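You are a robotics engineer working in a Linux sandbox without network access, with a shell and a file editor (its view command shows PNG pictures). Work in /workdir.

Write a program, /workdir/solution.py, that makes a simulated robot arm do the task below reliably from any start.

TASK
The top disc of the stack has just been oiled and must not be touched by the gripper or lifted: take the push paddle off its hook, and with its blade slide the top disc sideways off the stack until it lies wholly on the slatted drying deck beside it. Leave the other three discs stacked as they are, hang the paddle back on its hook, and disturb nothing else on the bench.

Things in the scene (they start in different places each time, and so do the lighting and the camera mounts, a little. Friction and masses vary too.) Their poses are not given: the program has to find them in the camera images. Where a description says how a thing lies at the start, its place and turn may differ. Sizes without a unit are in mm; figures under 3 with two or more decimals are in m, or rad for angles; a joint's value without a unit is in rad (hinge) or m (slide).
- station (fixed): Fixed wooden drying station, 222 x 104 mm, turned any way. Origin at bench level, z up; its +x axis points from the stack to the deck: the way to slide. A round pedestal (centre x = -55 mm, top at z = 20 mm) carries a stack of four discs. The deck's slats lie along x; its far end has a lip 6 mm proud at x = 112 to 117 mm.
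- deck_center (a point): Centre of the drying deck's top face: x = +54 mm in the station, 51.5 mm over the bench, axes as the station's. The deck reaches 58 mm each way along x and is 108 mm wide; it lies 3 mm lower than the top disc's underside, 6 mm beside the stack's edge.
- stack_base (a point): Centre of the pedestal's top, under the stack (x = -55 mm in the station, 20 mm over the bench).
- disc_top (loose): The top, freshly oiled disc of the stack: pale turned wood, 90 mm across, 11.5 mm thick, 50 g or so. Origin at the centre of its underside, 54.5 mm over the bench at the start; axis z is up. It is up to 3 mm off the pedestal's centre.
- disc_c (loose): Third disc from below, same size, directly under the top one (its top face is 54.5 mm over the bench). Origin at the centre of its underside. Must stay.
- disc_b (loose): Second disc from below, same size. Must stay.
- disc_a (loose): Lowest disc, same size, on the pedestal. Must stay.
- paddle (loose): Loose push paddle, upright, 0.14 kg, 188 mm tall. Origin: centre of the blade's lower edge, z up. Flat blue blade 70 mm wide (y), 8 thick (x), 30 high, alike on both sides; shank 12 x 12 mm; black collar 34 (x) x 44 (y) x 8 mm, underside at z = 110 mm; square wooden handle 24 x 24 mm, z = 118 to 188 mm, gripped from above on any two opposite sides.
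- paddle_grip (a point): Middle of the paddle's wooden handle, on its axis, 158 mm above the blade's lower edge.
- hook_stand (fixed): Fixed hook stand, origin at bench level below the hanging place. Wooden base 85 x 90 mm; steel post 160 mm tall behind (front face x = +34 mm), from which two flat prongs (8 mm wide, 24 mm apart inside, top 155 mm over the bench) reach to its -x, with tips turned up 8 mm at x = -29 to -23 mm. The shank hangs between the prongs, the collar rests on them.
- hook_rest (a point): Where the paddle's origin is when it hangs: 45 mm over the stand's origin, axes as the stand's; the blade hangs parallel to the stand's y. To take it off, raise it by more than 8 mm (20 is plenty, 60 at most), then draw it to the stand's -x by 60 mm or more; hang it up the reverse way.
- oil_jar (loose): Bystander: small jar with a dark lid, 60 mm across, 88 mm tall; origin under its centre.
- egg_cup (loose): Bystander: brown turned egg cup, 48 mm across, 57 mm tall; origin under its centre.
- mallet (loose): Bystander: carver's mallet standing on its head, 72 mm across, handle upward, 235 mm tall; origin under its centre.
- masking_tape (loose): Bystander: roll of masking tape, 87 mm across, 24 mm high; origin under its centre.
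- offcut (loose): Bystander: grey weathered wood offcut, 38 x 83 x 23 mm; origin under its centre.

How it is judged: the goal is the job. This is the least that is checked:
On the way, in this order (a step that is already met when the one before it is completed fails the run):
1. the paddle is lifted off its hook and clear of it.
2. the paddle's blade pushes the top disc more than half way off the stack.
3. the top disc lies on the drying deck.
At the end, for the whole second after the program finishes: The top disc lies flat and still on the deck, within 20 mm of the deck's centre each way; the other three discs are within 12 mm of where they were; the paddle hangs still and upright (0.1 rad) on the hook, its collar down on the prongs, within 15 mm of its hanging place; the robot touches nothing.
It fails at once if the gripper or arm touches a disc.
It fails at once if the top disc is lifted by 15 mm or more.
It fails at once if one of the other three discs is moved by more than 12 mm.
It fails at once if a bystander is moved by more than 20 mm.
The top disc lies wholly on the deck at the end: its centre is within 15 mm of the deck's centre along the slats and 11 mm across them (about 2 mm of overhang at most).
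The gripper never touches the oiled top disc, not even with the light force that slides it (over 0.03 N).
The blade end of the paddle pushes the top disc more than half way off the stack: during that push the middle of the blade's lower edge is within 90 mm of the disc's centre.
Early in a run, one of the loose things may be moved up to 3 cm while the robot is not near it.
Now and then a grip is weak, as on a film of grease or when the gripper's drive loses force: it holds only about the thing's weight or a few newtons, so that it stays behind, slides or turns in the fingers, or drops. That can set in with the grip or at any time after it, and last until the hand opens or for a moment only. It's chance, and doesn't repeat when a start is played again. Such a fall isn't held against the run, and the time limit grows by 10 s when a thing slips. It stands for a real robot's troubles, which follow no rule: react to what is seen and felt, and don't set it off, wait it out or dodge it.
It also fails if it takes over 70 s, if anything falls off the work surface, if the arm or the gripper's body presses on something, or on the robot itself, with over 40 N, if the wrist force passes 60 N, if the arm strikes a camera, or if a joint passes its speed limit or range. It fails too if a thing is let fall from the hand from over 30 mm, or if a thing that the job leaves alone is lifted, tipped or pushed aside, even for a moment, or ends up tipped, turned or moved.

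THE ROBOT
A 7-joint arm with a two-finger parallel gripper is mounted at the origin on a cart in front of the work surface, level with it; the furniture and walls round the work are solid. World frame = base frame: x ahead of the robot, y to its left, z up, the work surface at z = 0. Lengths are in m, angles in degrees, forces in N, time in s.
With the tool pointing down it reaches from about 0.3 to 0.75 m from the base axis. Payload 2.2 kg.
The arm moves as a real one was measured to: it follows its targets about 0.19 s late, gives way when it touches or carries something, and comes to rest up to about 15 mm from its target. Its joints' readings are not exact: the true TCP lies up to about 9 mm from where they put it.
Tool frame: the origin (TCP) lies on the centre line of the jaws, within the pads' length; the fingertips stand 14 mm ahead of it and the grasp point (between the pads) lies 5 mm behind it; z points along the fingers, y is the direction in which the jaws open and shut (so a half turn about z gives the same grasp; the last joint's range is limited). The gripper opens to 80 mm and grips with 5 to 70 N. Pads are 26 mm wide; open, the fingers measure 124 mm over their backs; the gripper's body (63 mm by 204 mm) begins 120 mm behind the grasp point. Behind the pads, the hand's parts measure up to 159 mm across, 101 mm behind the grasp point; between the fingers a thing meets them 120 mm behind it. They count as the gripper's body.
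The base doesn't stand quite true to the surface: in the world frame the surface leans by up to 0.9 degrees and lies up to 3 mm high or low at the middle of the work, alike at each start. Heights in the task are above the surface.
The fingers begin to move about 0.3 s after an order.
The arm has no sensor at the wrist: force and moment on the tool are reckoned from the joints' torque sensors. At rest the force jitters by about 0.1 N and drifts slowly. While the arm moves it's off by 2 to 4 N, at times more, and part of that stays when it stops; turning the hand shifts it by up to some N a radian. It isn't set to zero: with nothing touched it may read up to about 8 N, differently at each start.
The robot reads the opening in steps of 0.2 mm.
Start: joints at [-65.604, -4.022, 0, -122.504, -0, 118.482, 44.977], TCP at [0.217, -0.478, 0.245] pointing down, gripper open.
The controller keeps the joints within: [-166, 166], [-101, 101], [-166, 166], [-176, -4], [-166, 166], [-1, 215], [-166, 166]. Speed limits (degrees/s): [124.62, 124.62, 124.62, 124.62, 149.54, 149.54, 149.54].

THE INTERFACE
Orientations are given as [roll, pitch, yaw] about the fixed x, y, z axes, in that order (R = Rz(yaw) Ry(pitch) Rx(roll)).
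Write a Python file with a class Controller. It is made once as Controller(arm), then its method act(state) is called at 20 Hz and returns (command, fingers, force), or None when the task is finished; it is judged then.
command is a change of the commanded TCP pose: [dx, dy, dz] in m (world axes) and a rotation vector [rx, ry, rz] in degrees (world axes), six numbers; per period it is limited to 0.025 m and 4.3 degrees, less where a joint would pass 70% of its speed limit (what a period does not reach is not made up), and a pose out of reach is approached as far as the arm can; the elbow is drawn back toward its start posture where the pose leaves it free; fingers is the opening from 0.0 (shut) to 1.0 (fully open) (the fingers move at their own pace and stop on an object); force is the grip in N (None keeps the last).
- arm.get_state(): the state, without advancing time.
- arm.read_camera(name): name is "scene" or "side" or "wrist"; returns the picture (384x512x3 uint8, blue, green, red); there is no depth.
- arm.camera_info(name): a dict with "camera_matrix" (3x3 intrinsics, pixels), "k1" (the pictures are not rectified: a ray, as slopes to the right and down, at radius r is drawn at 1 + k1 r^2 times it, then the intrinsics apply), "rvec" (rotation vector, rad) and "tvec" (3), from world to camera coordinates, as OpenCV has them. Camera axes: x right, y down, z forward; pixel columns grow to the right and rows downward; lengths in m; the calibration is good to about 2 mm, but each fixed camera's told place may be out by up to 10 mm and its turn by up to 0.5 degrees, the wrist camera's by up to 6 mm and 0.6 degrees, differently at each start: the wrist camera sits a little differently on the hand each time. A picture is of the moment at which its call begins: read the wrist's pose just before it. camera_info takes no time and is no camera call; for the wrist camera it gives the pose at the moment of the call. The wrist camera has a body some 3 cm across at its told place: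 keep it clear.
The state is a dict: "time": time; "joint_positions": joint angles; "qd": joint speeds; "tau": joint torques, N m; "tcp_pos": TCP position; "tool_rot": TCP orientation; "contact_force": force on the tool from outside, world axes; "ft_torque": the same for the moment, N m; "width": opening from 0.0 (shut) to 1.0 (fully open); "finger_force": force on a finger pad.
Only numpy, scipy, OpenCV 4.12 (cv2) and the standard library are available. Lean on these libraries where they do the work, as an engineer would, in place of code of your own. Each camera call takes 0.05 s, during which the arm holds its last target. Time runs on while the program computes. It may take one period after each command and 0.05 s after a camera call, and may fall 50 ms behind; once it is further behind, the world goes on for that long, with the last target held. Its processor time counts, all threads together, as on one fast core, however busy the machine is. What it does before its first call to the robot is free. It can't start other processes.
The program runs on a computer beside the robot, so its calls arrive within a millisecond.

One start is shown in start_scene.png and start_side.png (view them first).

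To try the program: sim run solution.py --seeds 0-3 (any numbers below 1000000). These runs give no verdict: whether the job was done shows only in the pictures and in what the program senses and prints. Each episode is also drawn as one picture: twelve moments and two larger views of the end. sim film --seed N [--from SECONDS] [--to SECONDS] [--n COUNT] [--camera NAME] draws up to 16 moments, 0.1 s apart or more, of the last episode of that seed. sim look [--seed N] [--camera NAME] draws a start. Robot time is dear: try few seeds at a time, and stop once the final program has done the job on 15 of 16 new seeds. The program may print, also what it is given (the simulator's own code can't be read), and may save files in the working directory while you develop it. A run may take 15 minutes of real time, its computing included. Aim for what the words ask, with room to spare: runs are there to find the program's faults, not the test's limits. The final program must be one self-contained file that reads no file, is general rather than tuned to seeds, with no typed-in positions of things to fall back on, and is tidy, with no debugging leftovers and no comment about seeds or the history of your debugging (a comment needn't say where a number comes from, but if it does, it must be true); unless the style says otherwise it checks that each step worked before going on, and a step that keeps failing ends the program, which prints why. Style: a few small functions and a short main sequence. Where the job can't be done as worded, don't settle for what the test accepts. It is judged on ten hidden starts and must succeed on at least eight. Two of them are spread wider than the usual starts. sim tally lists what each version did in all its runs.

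View /workdir/start_scene.png

View /workdir/start_side.png

```bash
cd /workdir; ls -la; sim --help; sim run --help; sim look --help; sim film --help; nproc; python3 -V
```

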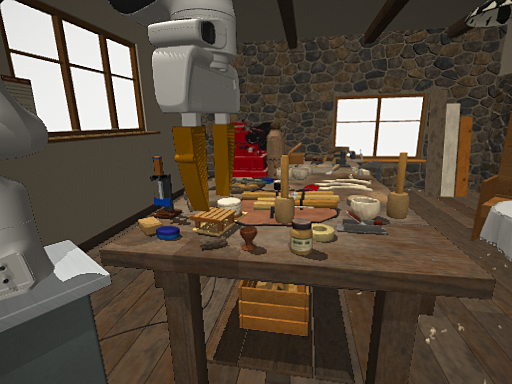

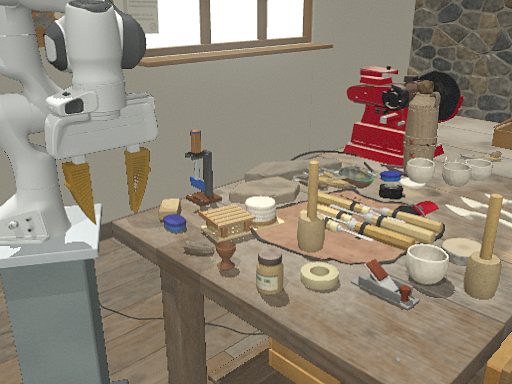

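```text
total 656
drwxr-xr-x  3 agent agent   4096 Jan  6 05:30 .
drwxr-xr-x 23 root  root    4096 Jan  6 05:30 ..
drwxr-xr-x  2 agent agent   4096 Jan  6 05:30 pics
-rw-r--r--  1 agent agent 311287 Jan  1  1970 start_scene.png
-rw-r--r--  1 agent agent 347672 Jan  1  1970 start_side.png
usage: sim [-h] {run,look,film,tally} ...

positional arguments:
  {run,look,film,tally}

options:
  -h, --help            show this help message and exit
usage: sim run [-h] [--seeds SEEDS] [--film] program

positional arguments:
  program

options:
  -h, --help     show this help message and exit
  --seeds SEEDS
  --film
usage: sim look [-h] [--seed SEED] [--camera CAMERA]

options:
  -h, --help       show this help message and exit
  --seed SEED
  --camera CAMERA
usage: sim film [-h] [--seed SEED] [--from START] [--to STOP] [--n N]
                [--camera CAMERA]

options:
  -h, --help       show this help message and exit
  --seed SEED
  --from START
  --to STOP
  --n N
  --camera CAMERA
4
Python 3.13.15
```

```bash
cd /workdir; for s in 0 1 2 3 4 5; do for c in scene side wrist; do sim look --seed $s --camera $c; done; done; ls pics; sim tally
```

```text
picture: /workdir/pics/look_1.png
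picture: /workdir/pics/look_2.png
picture: /workdir/pics/look_3.png
picture: /workdir/pics/look_4.png
picture: /workdir/pics/look_5.png
picture: /workdir/pics/look_6.png
picture: /workdir/pics/look_7.png
picture: /workdir/pics/look_8.png
picture: /workdir/pics/look_9.png
picture: /workdir/pics/look_10.png
picture: /workdir/pics/look_11.png
picture: /workdir/pics/look_12.png
picture: /workdir/pics/look_13.png
picture: /workdir/pics/look_14.png
picture: /workdir/pics/look_15.png
picture: /workdir/pics/look_16.png
picture: /workdir/pics/look_17.png
picture: /workdir/pics/look_18.png
look_1.png
look_10.png
look_11.png
look_12.png
look_13.png
look_14.png
look_15.png
look_16.png
look_17.png
look_18.png
look_2.png
look_3.png
look_4.png
look_5.png
look_6.png
look_7.png
look_8.png
look_9.png
no runs yet
```

```bash
cd /workdir; python3 -c "
import cv2,numpy as np
for k in range(2):
  im=[cv2.imread(f'pics/look_{i}.png') for i in range(1+9*k,10+9*k)]
  print(im[0].shape)
  cv2.imwrite(f'm{k}.png',np.vstack([np.hstack(im[i*3:i*3+3]) for i in range(3)]))
"
```

View /workdir/m0.png

View /workdir/m1.png

```text
(384, 512, 3)
(384, 512, 3)
```

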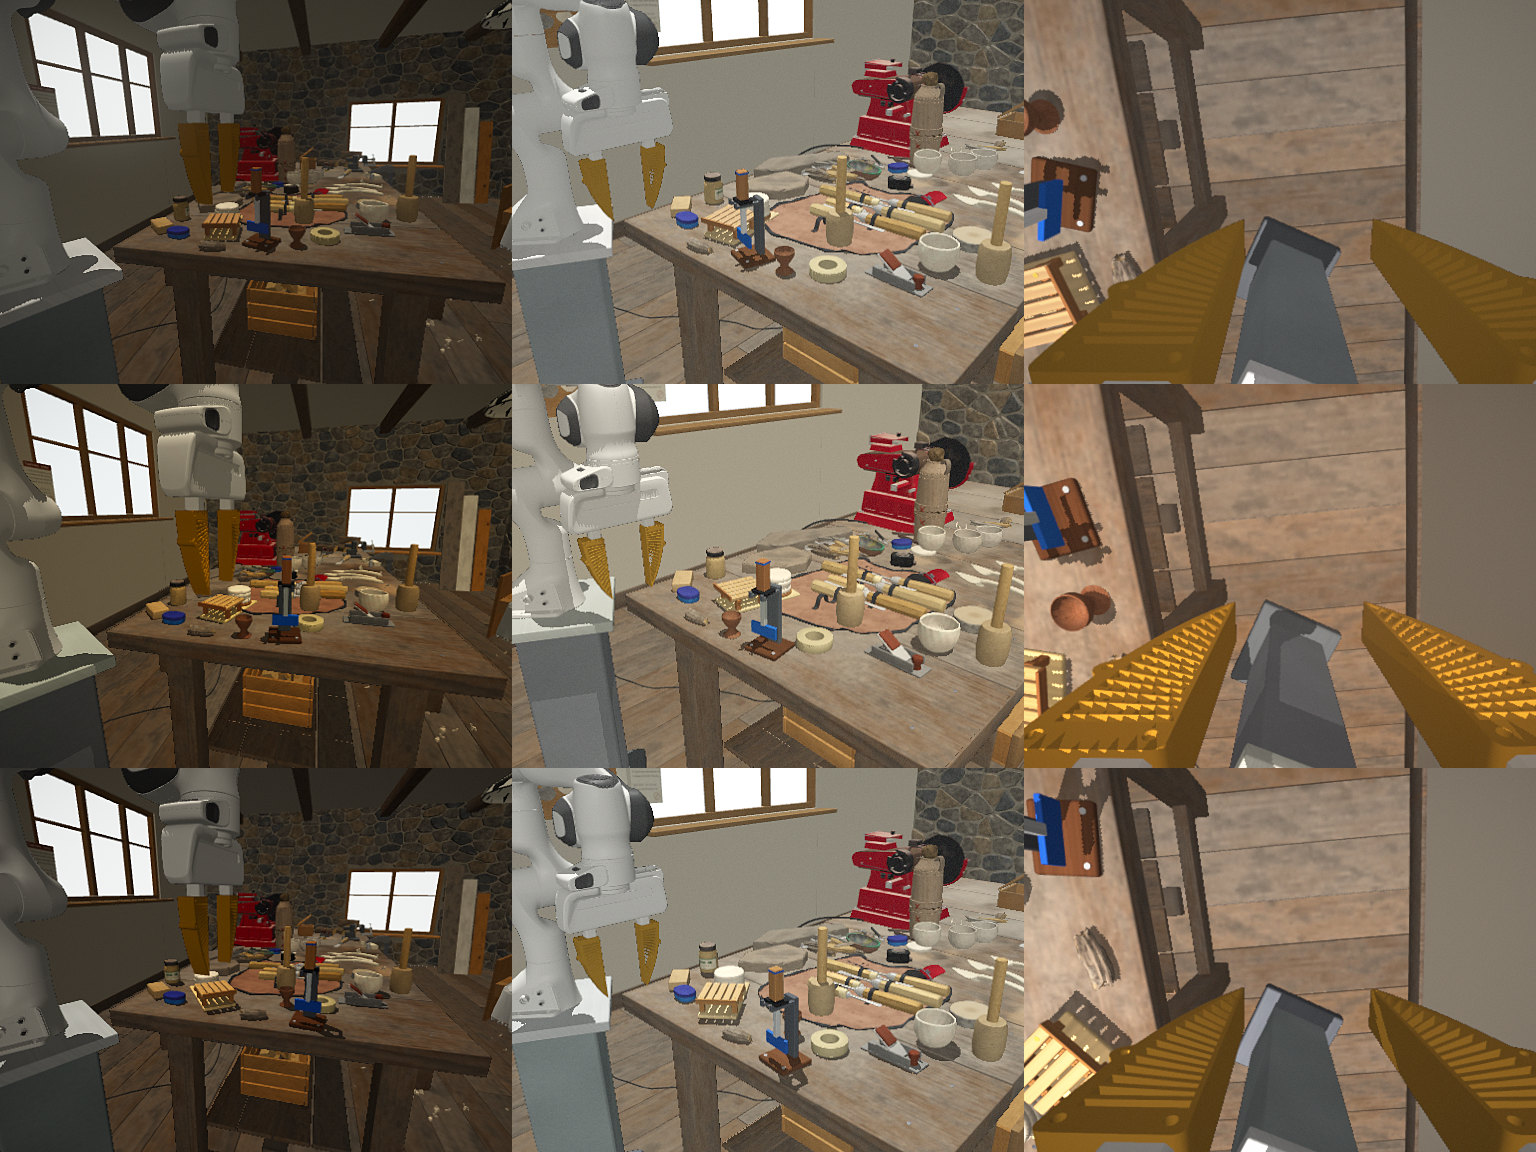

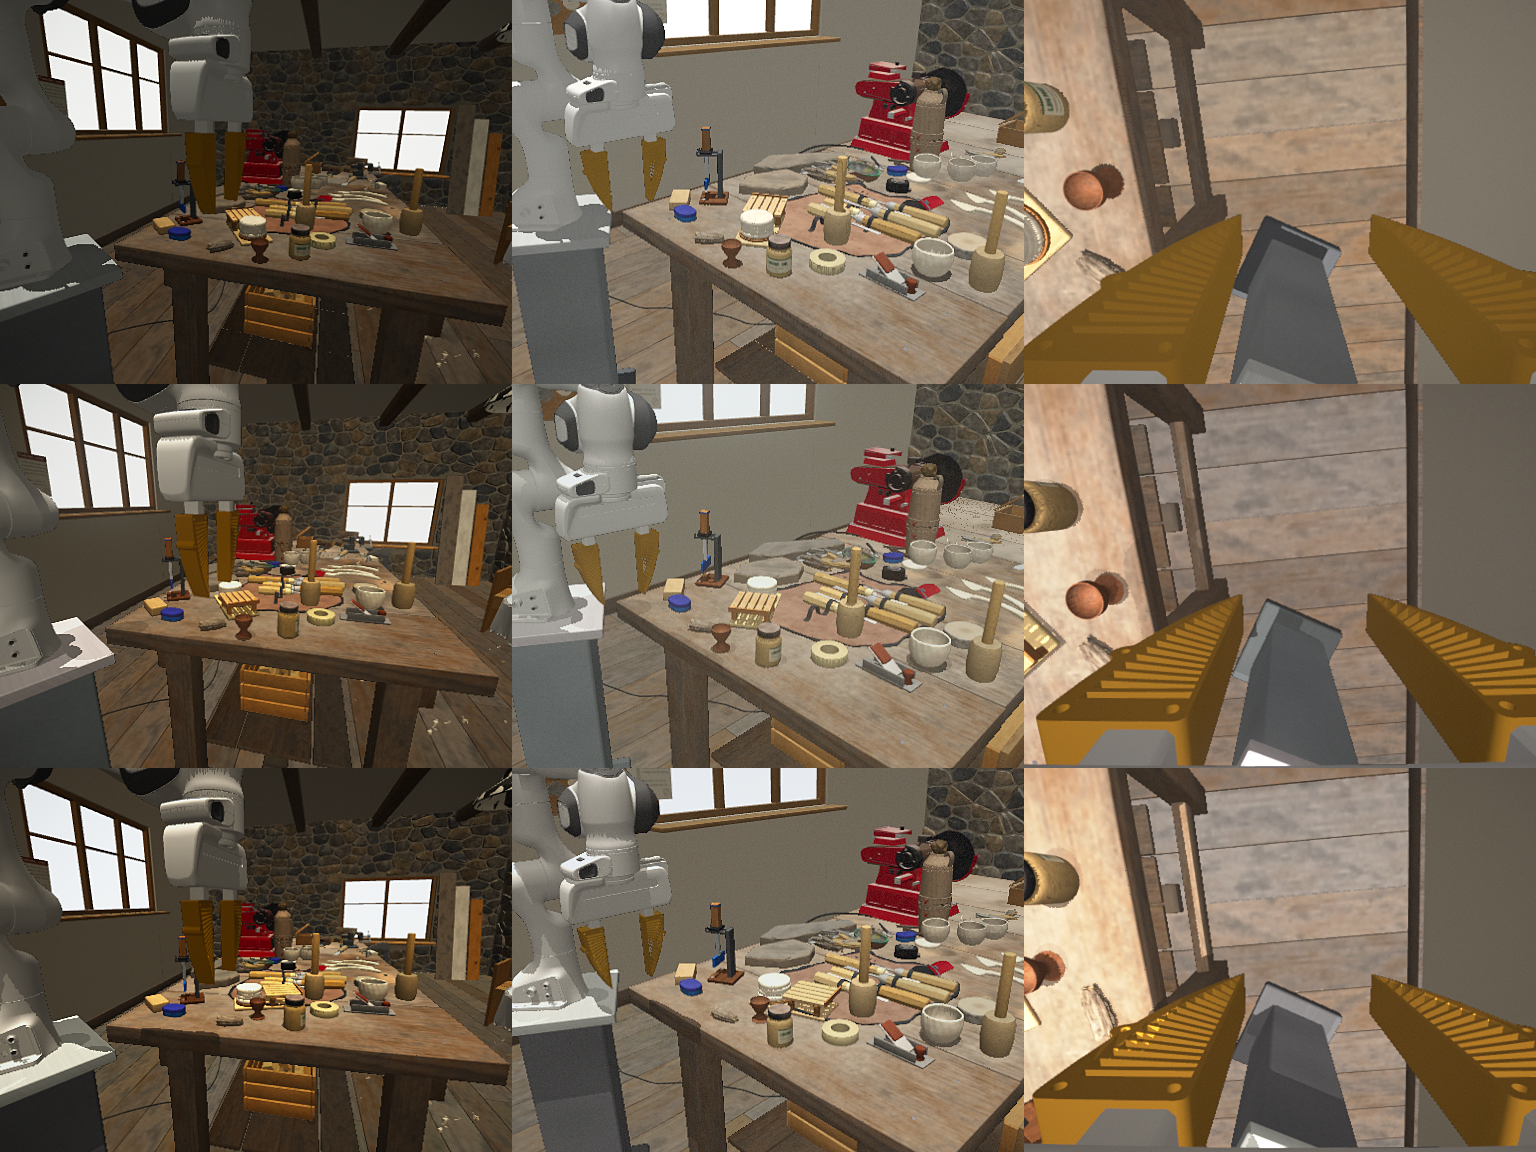

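```bash
mkdir -p /workdir/dev /workdir/data; cd /workdir; cat > dev/probe.py <<'E'
import numpy as np, cv2, pickle, time, os
from scipy.spatial.transform import Rotation as Rot
def down(yaw): return Rot.from_euler('xyz',[180,0,yaw],degrees=True)
class Controller:
    def __init__(s,arm):
        s.arm=arm; s.st=arm.get_state(); s.p=np.array(s.st['tcp_pos']); s.R=Rot.from_euler('xyz',s.st['tool_rot'],degrees=True)
        s.g=s.main(); s.shots=[]; s.log=[]
    def act(s,st):
        s.st=st; s.log.append((st,s.p.copy(),s.R.as_rotvec()))
        return next(s.g,None)
    def move(s,p,R,v=0.3,w=70,wait=14):
        p0,R0=s.p.copy(),s.R; rv=(R*R0.inv()).as_rotvec(degrees=True); p=np.array(p)
        n=int(max(np.linalg.norm(p-p0)/v,np.linalg.norm(rv)/w,0.3)*1.5*20)+1
        u=np.linspace(0,1,n+1); u=u*u*(3-2*u)
        for d in np.diff(u):
            s.p=s.p+(p-p0)*d; s.R=Rot.from_rotvec(rv*d,degrees=True)*s.R
            yield (np.r_[(p-p0)*d,rv*d],1.0,None)
        for i in range(wait): yield (np.zeros(6),1.0,None)
    def shot(s,c):
        st=s.arm.get_state(); info=s.arm.camera_info(c); s.shots.append((c,st,info,s.arm.read_camera(c)))
        print(c,np.round(st['time'],2),np.round(np.array(st['tcp_pos'])-s.p,4),np.round(st['tool_rot'],2),np.round(st['joint_positions'],1),np.round(st['contact_force'],1))
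    def main(s):
        print(s.st)
        for c in ('scene','side','wrist'): print(c,s.arm.camera_info(c)); s.shot(c)
        y0=s.st['tool_rot'][2]
        yield from s.move([.25,-.45,.36],down(y0),wait=0)
        for p,y in (([.42,-.25,.36],-30),([.45,0,.36],0),([.42,.2,.36],0)):
            yield from s.move(p,down(y)); s.shot('wrist')
        s.shot('scene'); s.shot('side')
        pickle.dump((s.shots,s.log),open('data/probe_%d.pkl'%(time.time()*1000),'wb'))
E
sed -i 's/yield from s.move(p,down(y)); s.shot/yield from s.move(p,down(y0+65.6+y)); s.shot/' dev/probe.py
time sim run dev/probe.py --seeds 0; ls data
```

```text
seed 0: ran (8.15 s)
  peaks (forces smoothed over 0.04 s; joint_speed as a share of its limit): {'wrist_N': 2.0, 'joint_speed': 0.24}
  printed:
    {'time': 0.0, 'joint_positions': array([-6.56040168e+01, -3.82001419e+00,  6.86595291e-04, -1.22501950e+02,
           -9.50830869e-08,  1.18476133e+02,  4.49778691e+01]), 'qd': array([-0.04059564,  0.03646578, -0.05734583,  0.00323378,  0.01136679,
            0.00621306, -0.01224034]), 'tau': array([ -1.07834908, -29.42654694,  -1.06912128,  23.76417591,
             0.25969132,   2.70156684,   0.09899517]), 'tcp_pos': array([ 0.21671559, -0.47782089,  0.24325754]), 'tool_rot': array([179.99995172,   0.20580244, -65.604014  ]), 'contact_force': array([ 1.58940849,  1.01475821, -1.56958136]), 'ft_torque': array([ 0.15432781, -0.19662818,  0.02893768]), 'finger_force': 0.0, 'width': 0.9994534161490682}
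    scene {'camera_matrix': array([[267.59632205,   0.        , 253.21855954],
           [  0.        , 267.59632205, 191.77386293],
           [  0.        ,   0.        ,   1.        ]]), 'k1': -0.007779169970069462, 'rvec': array([ 1.6795906 , -0.74415939,  0.54894697]), 'tvec': array([-0.55334359,  0.20713283,  0.68378328])}
    scene 0.0 [0. 0. 0.] [180.     0.21 -65.6 ] [ -65.6   -3.8    0.  -122.5   -0.   118.5   45. ] [ 1.6  1.  -1.6]
    side {'camera_matrix': array([[508.14775661,   0.        , 257.39251842],
           [  0.        , 508.14775661, 188.1809478 ],
           [  0.        ,   0.        ,   1.        ]]), 'k1': -0.033397695697441845, 'rvec': array([ 1.92609272, -0.27961396,  0.16199002]), 'tvec': array([-0.59951191,  0.11479765,  1.43220903])}
    side 0.05 [ 0. -0. -0.] [180.     0.21 -65.6 ] [ -65.6   -3.8    0.  -122.5   -0.   118.5   45. ] [ 1.6  0.9 -1.5]
    wrist {'camera_matrix': array([[306.70894905,   0.        , 256.06508986],
           [  0.        , 306.70894905, 196.80882186],
           [  0.        ,   0.        ,   1.        ]]), 'k1': -0.024022372221448644, 'rvec': array([-0.6522032 ,  3.00480575,  0.34399427]), 'tvec': array([0.01544866, 0.48190561, 0.53734128])}
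    wrist 0.1 [ 0. -0.  0.] [-180.     0.2  -65.6] [ -65.6   -3.8    0.  -122.5    0.   118.5   45. ] [ 1.6  0.9 -1.5]
    wrist 2.85 [ 0.001  -0.0029 -0.0012] [ 1.7936e+02 -1.7000e-01 -3.0830e+01] [ -43.   -13.2   11.1 -115.5    1.9  102.6   43.2] [-2.5  0.5 -3.5]
    wrist 4.9 [ 0.0037 -0.0002 -0.0002] [-1.8e+02 -1.5e-01 -6.9e-01] [ -16.5  -20.2   14.  -121.7    4.9  102.1   41.4] [-4.9 -1.5 -3.8]
    wrist 6.7 [-0.0046 -0.0025 -0.0037] [-179.8     0.36    0.56] [   4.9  -19.    17.5 -120.7    6.1  102.1   64.6] [-3.6 -0.1 -2.5]
    scene 6.75 [-0.0048 -0.002  -0.0036] [-179.71    0.39    0.56] [   5.3  -19.    17.2 -120.7    6.1  102.1   64.7] [-3.9 -0.1 -2.3]
    side 6.8 [-0.005  -0.0017 -0.0036] [-179.65    0.42    0.56] [   5.7  -19.    16.9 -120.7    6.   102.1   64.8] [-4.6 -0.2 -2.6]
seed 0 drawn, picture: /workdir/pics/film_1_0.png
1 run
probe_1799213538662.pkl

real	0m12.821s
user	0m0.031s
sys	0m0.004s
```

```bash
cd /workdir; cat > dev/v.py <<'E'
import pickle,glob,cv2,numpy as np
from scipy.spatial.transform import Rotation as Rot
np.set_printoptions(precision=4,suppress=True,linewidth=200)
shots,log=pickle.load(open(sorted(glob.glob('data/probe*'))[-1],'rb'))
for c,st,i,im in shots:
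    R=Rot.from_rotvec(i['rvec']).as_matrix(); C=-R.T@i['tvec']; print(c,C,R[2])
    if c=='wrist':
        T=Rot.from_euler('xyz',st['tool_rot'],degrees=True).as_matrix(); print(' in tool',T.T@(C-st['tcp_pos'])); print(T.T@R.T)
ims=[cv2.resize(s[3],None,fx=2,fy=2,interpolation=cv2.INTER_CUBIC) for s in shots[3:6]+shots[7:]]
cv2.imwrite('m0.png',np.vstack([np.hstack(ims[:2]),np.hstack(ims[2:])]))
for st,p,r in log[::3]: print(round(st['time'],2),p,st['tcp_pos']-p,st['contact_force'],st['joint_positions'][2])
E
python3 dev/v.py
```

View /workdir/m0.png

```text
scene [-0.0599 -0.8341  0.3426] [ 0.701   0.6751 -0.2298]
side [ 0.2393 -1.41    0.6153] [ 0.2451  0.8987 -0.3635]
wrist [ 0.2587 -0.5314  0.4146] [-0.0931  0.2058 -0.9742]
 in tool [ 0.0655 -0.0161 -0.1716]
[[ 0.0016 -0.975  -0.2224]
 [ 1.      0.0017 -0.0002]
 [ 0.0006 -0.2224  0.975 ]]
wrist [ 0.4861 -0.2707  0.5304] [-0.194   0.1033 -0.9755]
 in tool [ 0.0655 -0.0161 -0.1716]
[[ 0.0016 -0.975  -0.2224]
 [ 1.      0.0017 -0.0002]
 [ 0.0006 -0.2224  0.975 ]]
wrist [0.5189 0.0152 0.5316] [-0.2197  0.0029 -0.9756]
 in tool [ 0.0655 -0.0161 -0.1716]
[[ 0.0016 -0.975  -0.2224]
 [ 1.      0.0017 -0.0002]
 [ 0.0006 -0.2224  0.975 ]]
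wrist [0.4819 0.2137 0.5275] [-0.2285  0.0013 -0.9735]
 in tool [ 0.0655 -0.0162 -0.1716]
[[ 0.0016 -0.975  -0.2224]
 [ 1.      0.0017 -0.0002]
 [ 0.0006 -0.2224  0.975 ]]
scene [-0.0599 -0.8341  0.3426] [ 0.701   0.6751 -0.2298]
side [ 0.2393 -1.41    0.6153] [ 0.2451  0.8987 -0.3635]
0.0 [ 0.2167 -0.4778  0.2433] [0. 0. 0.] [ 1.5894  1.0148 -1.5696] 0.0006865952910220932
0.3 [ 0.2212 -0.4741  0.259 ] [-0.0045 -0.0038 -0.0158] [ 1.3701  0.8006 -1.5267] 0.0022702071938321554
0.45 [ 0.2314 -0.4655  0.2949] [-0.0125 -0.0117 -0.0472] [ 0.1935 -0.1353 -4.5715] 0.23360984264379772
0.6 [ 0.2425 -0.4563  0.3336] [-0.0152 -0.0161 -0.0603] [ 0.8045  0.2755 -5.267 ] 0.9001830869029089
0.75 [ 0.2494 -0.4505  0.358 ] [-0.0099 -0.0132 -0.0434] [ 1.4326  2.0314 -3.1502] 1.7308591753761724
0.9 [ 0.2527 -0.4469  0.36  ] [-0.0045 -0.0083 -0.011 ] [ 1.6634  1.9861 -1.7479] 2.294336686054059
1.05 [ 0.2653 -0.432   0.36  ] [-0.0138 -0.0185 -0.0004] [ 0.9789  0.8648 -2.7103] 2.480986309626093
1.2 [ 0.2859 -0.4077  0.36  ] [-0.0247 -0.0344 -0.0013] [ 0.134   0.8631 -2.466 ] 3.0776586167514424
1.35 [ 0.3117 -0.3775  0.36  ] [-0.0284 -0.0465 -0.003 ] [-1.1174 -1.2501 -2.0208] 4.432977088472488
1.5 [ 0.3397 -0.3444  0.36  ] [-0.0276 -0.0504 -0.0034] [-0.7294  1.6266 -2.7141] 6.27102760651503
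1.65 [ 0.3673 -0.312   0.36  ] [-0.0255 -0.0484 -0.0025] [ 1.3532  1.7802 -3.9609] 8.239139106172496
1.8 [ 0.3916 -0.2834  0.36  ] [-0.0222 -0.0421 -0.0016] [-0.8135 -0.2474 -2.5274] 10.097234254890918
1.95 [ 0.4099 -0.2619  0.36  ] [-0.0166 -0.0323 -0.0014] [-0.7073  2.4519 -2.7671] 11.632596531168387
2.1 [ 0.4193 -0.2508  0.36  ] [-0.0088 -0.0189 -0.0018] [-2.9037  0.9896 -3.6868] 12.61558643511587
2.25 [ 0.42 -0.25  0.36] [-0.0005 -0.0054 -0.002 ] [-3.6171  1.5878 -2.4334] 12.8611139349991
2.4 [ 0.42 -0.25  0.36] [ 0.0016 -0.0019 -0.0019] [-3.6437  1.0343 -3.4267] 12.816768208015468
2.55 [ 0.42 -0.25  0.36] [ 0.0011 -0.0029 -0.0017] [-2.9155  0.6796 -3.4745] 12.3258861171905
2.7 [ 0.42 -0.25  0.36] [ 0.0007 -0.0034 -0.0014] [-2.2854  1.0133 -3.5506] 11.680421023863243
2.85 [ 0.42 -0.25  0.36] [ 0.001  -0.0029 -0.0012] [-2.5483  0.4642 -3.5025] 11.090337107421586
3.05 [ 0.4211 -0.2408  0.36  ] [ 0.0004 -0.0113 -0.0009] [-1.4492  0.6008 -3.6609] 10.445807048808275
3.2 [ 0.4241 -0.2162  0.36  ] [ 0.0001 -0.0309 -0.0012] [-2.6919 -1.3545 -2.6734] 10.266708777695438
3.35 [ 0.4283 -0.1809  0.36  ] [ 0.0017 -0.0489 -0.0028] [-3.448  -1.8918 -2.0086] 10.306036743893255
3.5 [ 0.4333 -0.1394  0.36  ] [ 0.0038 -0.0578 -0.0033] [-3.7962  0.4355 -2.0682] 11.06958383221387
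3.65 [ 0.4384 -0.0964  0.36  ] [ 0.0051 -0.0578 -0.0022] [-3.3486 -0.079  -3.1845] 12.515468176776533
3.8 [ 0.4432 -0.0564  0.36  ] [ 0.0051 -0.0523 -0.0011] [-3.7992 -1.4402 -1.773 ] 14.125025394341444
3.95 [ 0.4471 -0.0242  0.36  ] [ 0.0045 -0.0424 -0.0007] [-4.9631 -0.5328 -2.1497] 15.56777802474935
4.1 [ 0.4495 -0.0042  0.36  ] [ 0.0042 -0.028  -0.0008] [-4.1239 -0.5612 -2.6573] 16.575019001114196
4.25 [ 0.45 -0.    0.36] [ 0.0047 -0.0099 -0.0011] [-2.3032 -1.0451 -1.8059] 16.885685739265547
4.4 [ 0.45 -0.    0.36] [ 0.0047 -0.0012 -0.001 ] [-5.1947 -1.5226 -4.4672] 16.81044042124237
4.55 [ 0.45 -0.    0.36] [ 0.0045 -0.0008 -0.0008] [-4.5548 -1.7587 -3.5623] 16.091935846579375
4.7 [ 0.45 -0.    0.36] [ 0.0041 -0.0014 -0.0004] [-5.0154 -1.2705 -3.4325] 15.13677805959817
4.85 [ 0.45 -0.    0.36] [ 0.0038 -0.0006 -0.0002] [-4.7801 -1.8696 -3.6816] 14.274671118340784
5.05 [0.4492 0.0051 0.36  ] [ 0.0041 -0.0042 -0.0001] [-4.9754 -1.7426 -3.6025] 13.284766629568841
5.2 [0.4457 0.0286 0.36  ] [ 0.0074 -0.0242 -0.0002] [-5.8704 -3.6379 -2.4037] 12.930514690082674
5.35 [0.4403 0.065  0.36  ] [ 0.0119 -0.0448 -0.001 ] [-4.637  -2.3833 -2.1206] 13.05263781074864
5.5 [0.4339 0.1071 0.36  ] [ 0.0157 -0.0548 -0.0021] [-3.6491 -2.6788 -3.3467] 14.393846854149832
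5.65 [0.4278 0.1481 0.36  ] [ 0.0149 -0.0527 -0.0032] [-4.5755 -2.0392 -2.1781] 16.65183241462139
5.8 [0.4229 0.181  0.36  ] [ 0.0091 -0.0434 -0.005 ] [-4.9542 -0.0868 -3.2663] 18.890574239434155
5.95 [0.4202 0.1987 0.36  ] [ 0.0016 -0.0284 -0.0046] [-3.5958 -1.603  -3.2445] 20.490402779252943
6.1 [0.42 0.2  0.36] [-0.004  -0.0097 -0.0031] [-4.6514  1.1761 -3.9172] 20.955757567991434
6.25 [0.42 0.2  0.36] [-0.0051 -0.0037 -0.003 ] [-3.6432 -1.2109 -3.3113] 20.692948427938028
6.4 [0.42 0.2  0.36] [-0.0043 -0.004  -0.0035] [-3.3384 -1.194  -2.8061] 19.65417188912882
6.55 [0.42 0.2  0.36] [-0.004  -0.0039 -0.0037] [-3.9222 -1.0909 -2.3569] 18.511342365154775
6.7 [0.42 0.2  0.36] [-0.0046 -0.0025 -0.0037] [-3.6163 -0.1439 -2.4886] 17.496729054426915
```

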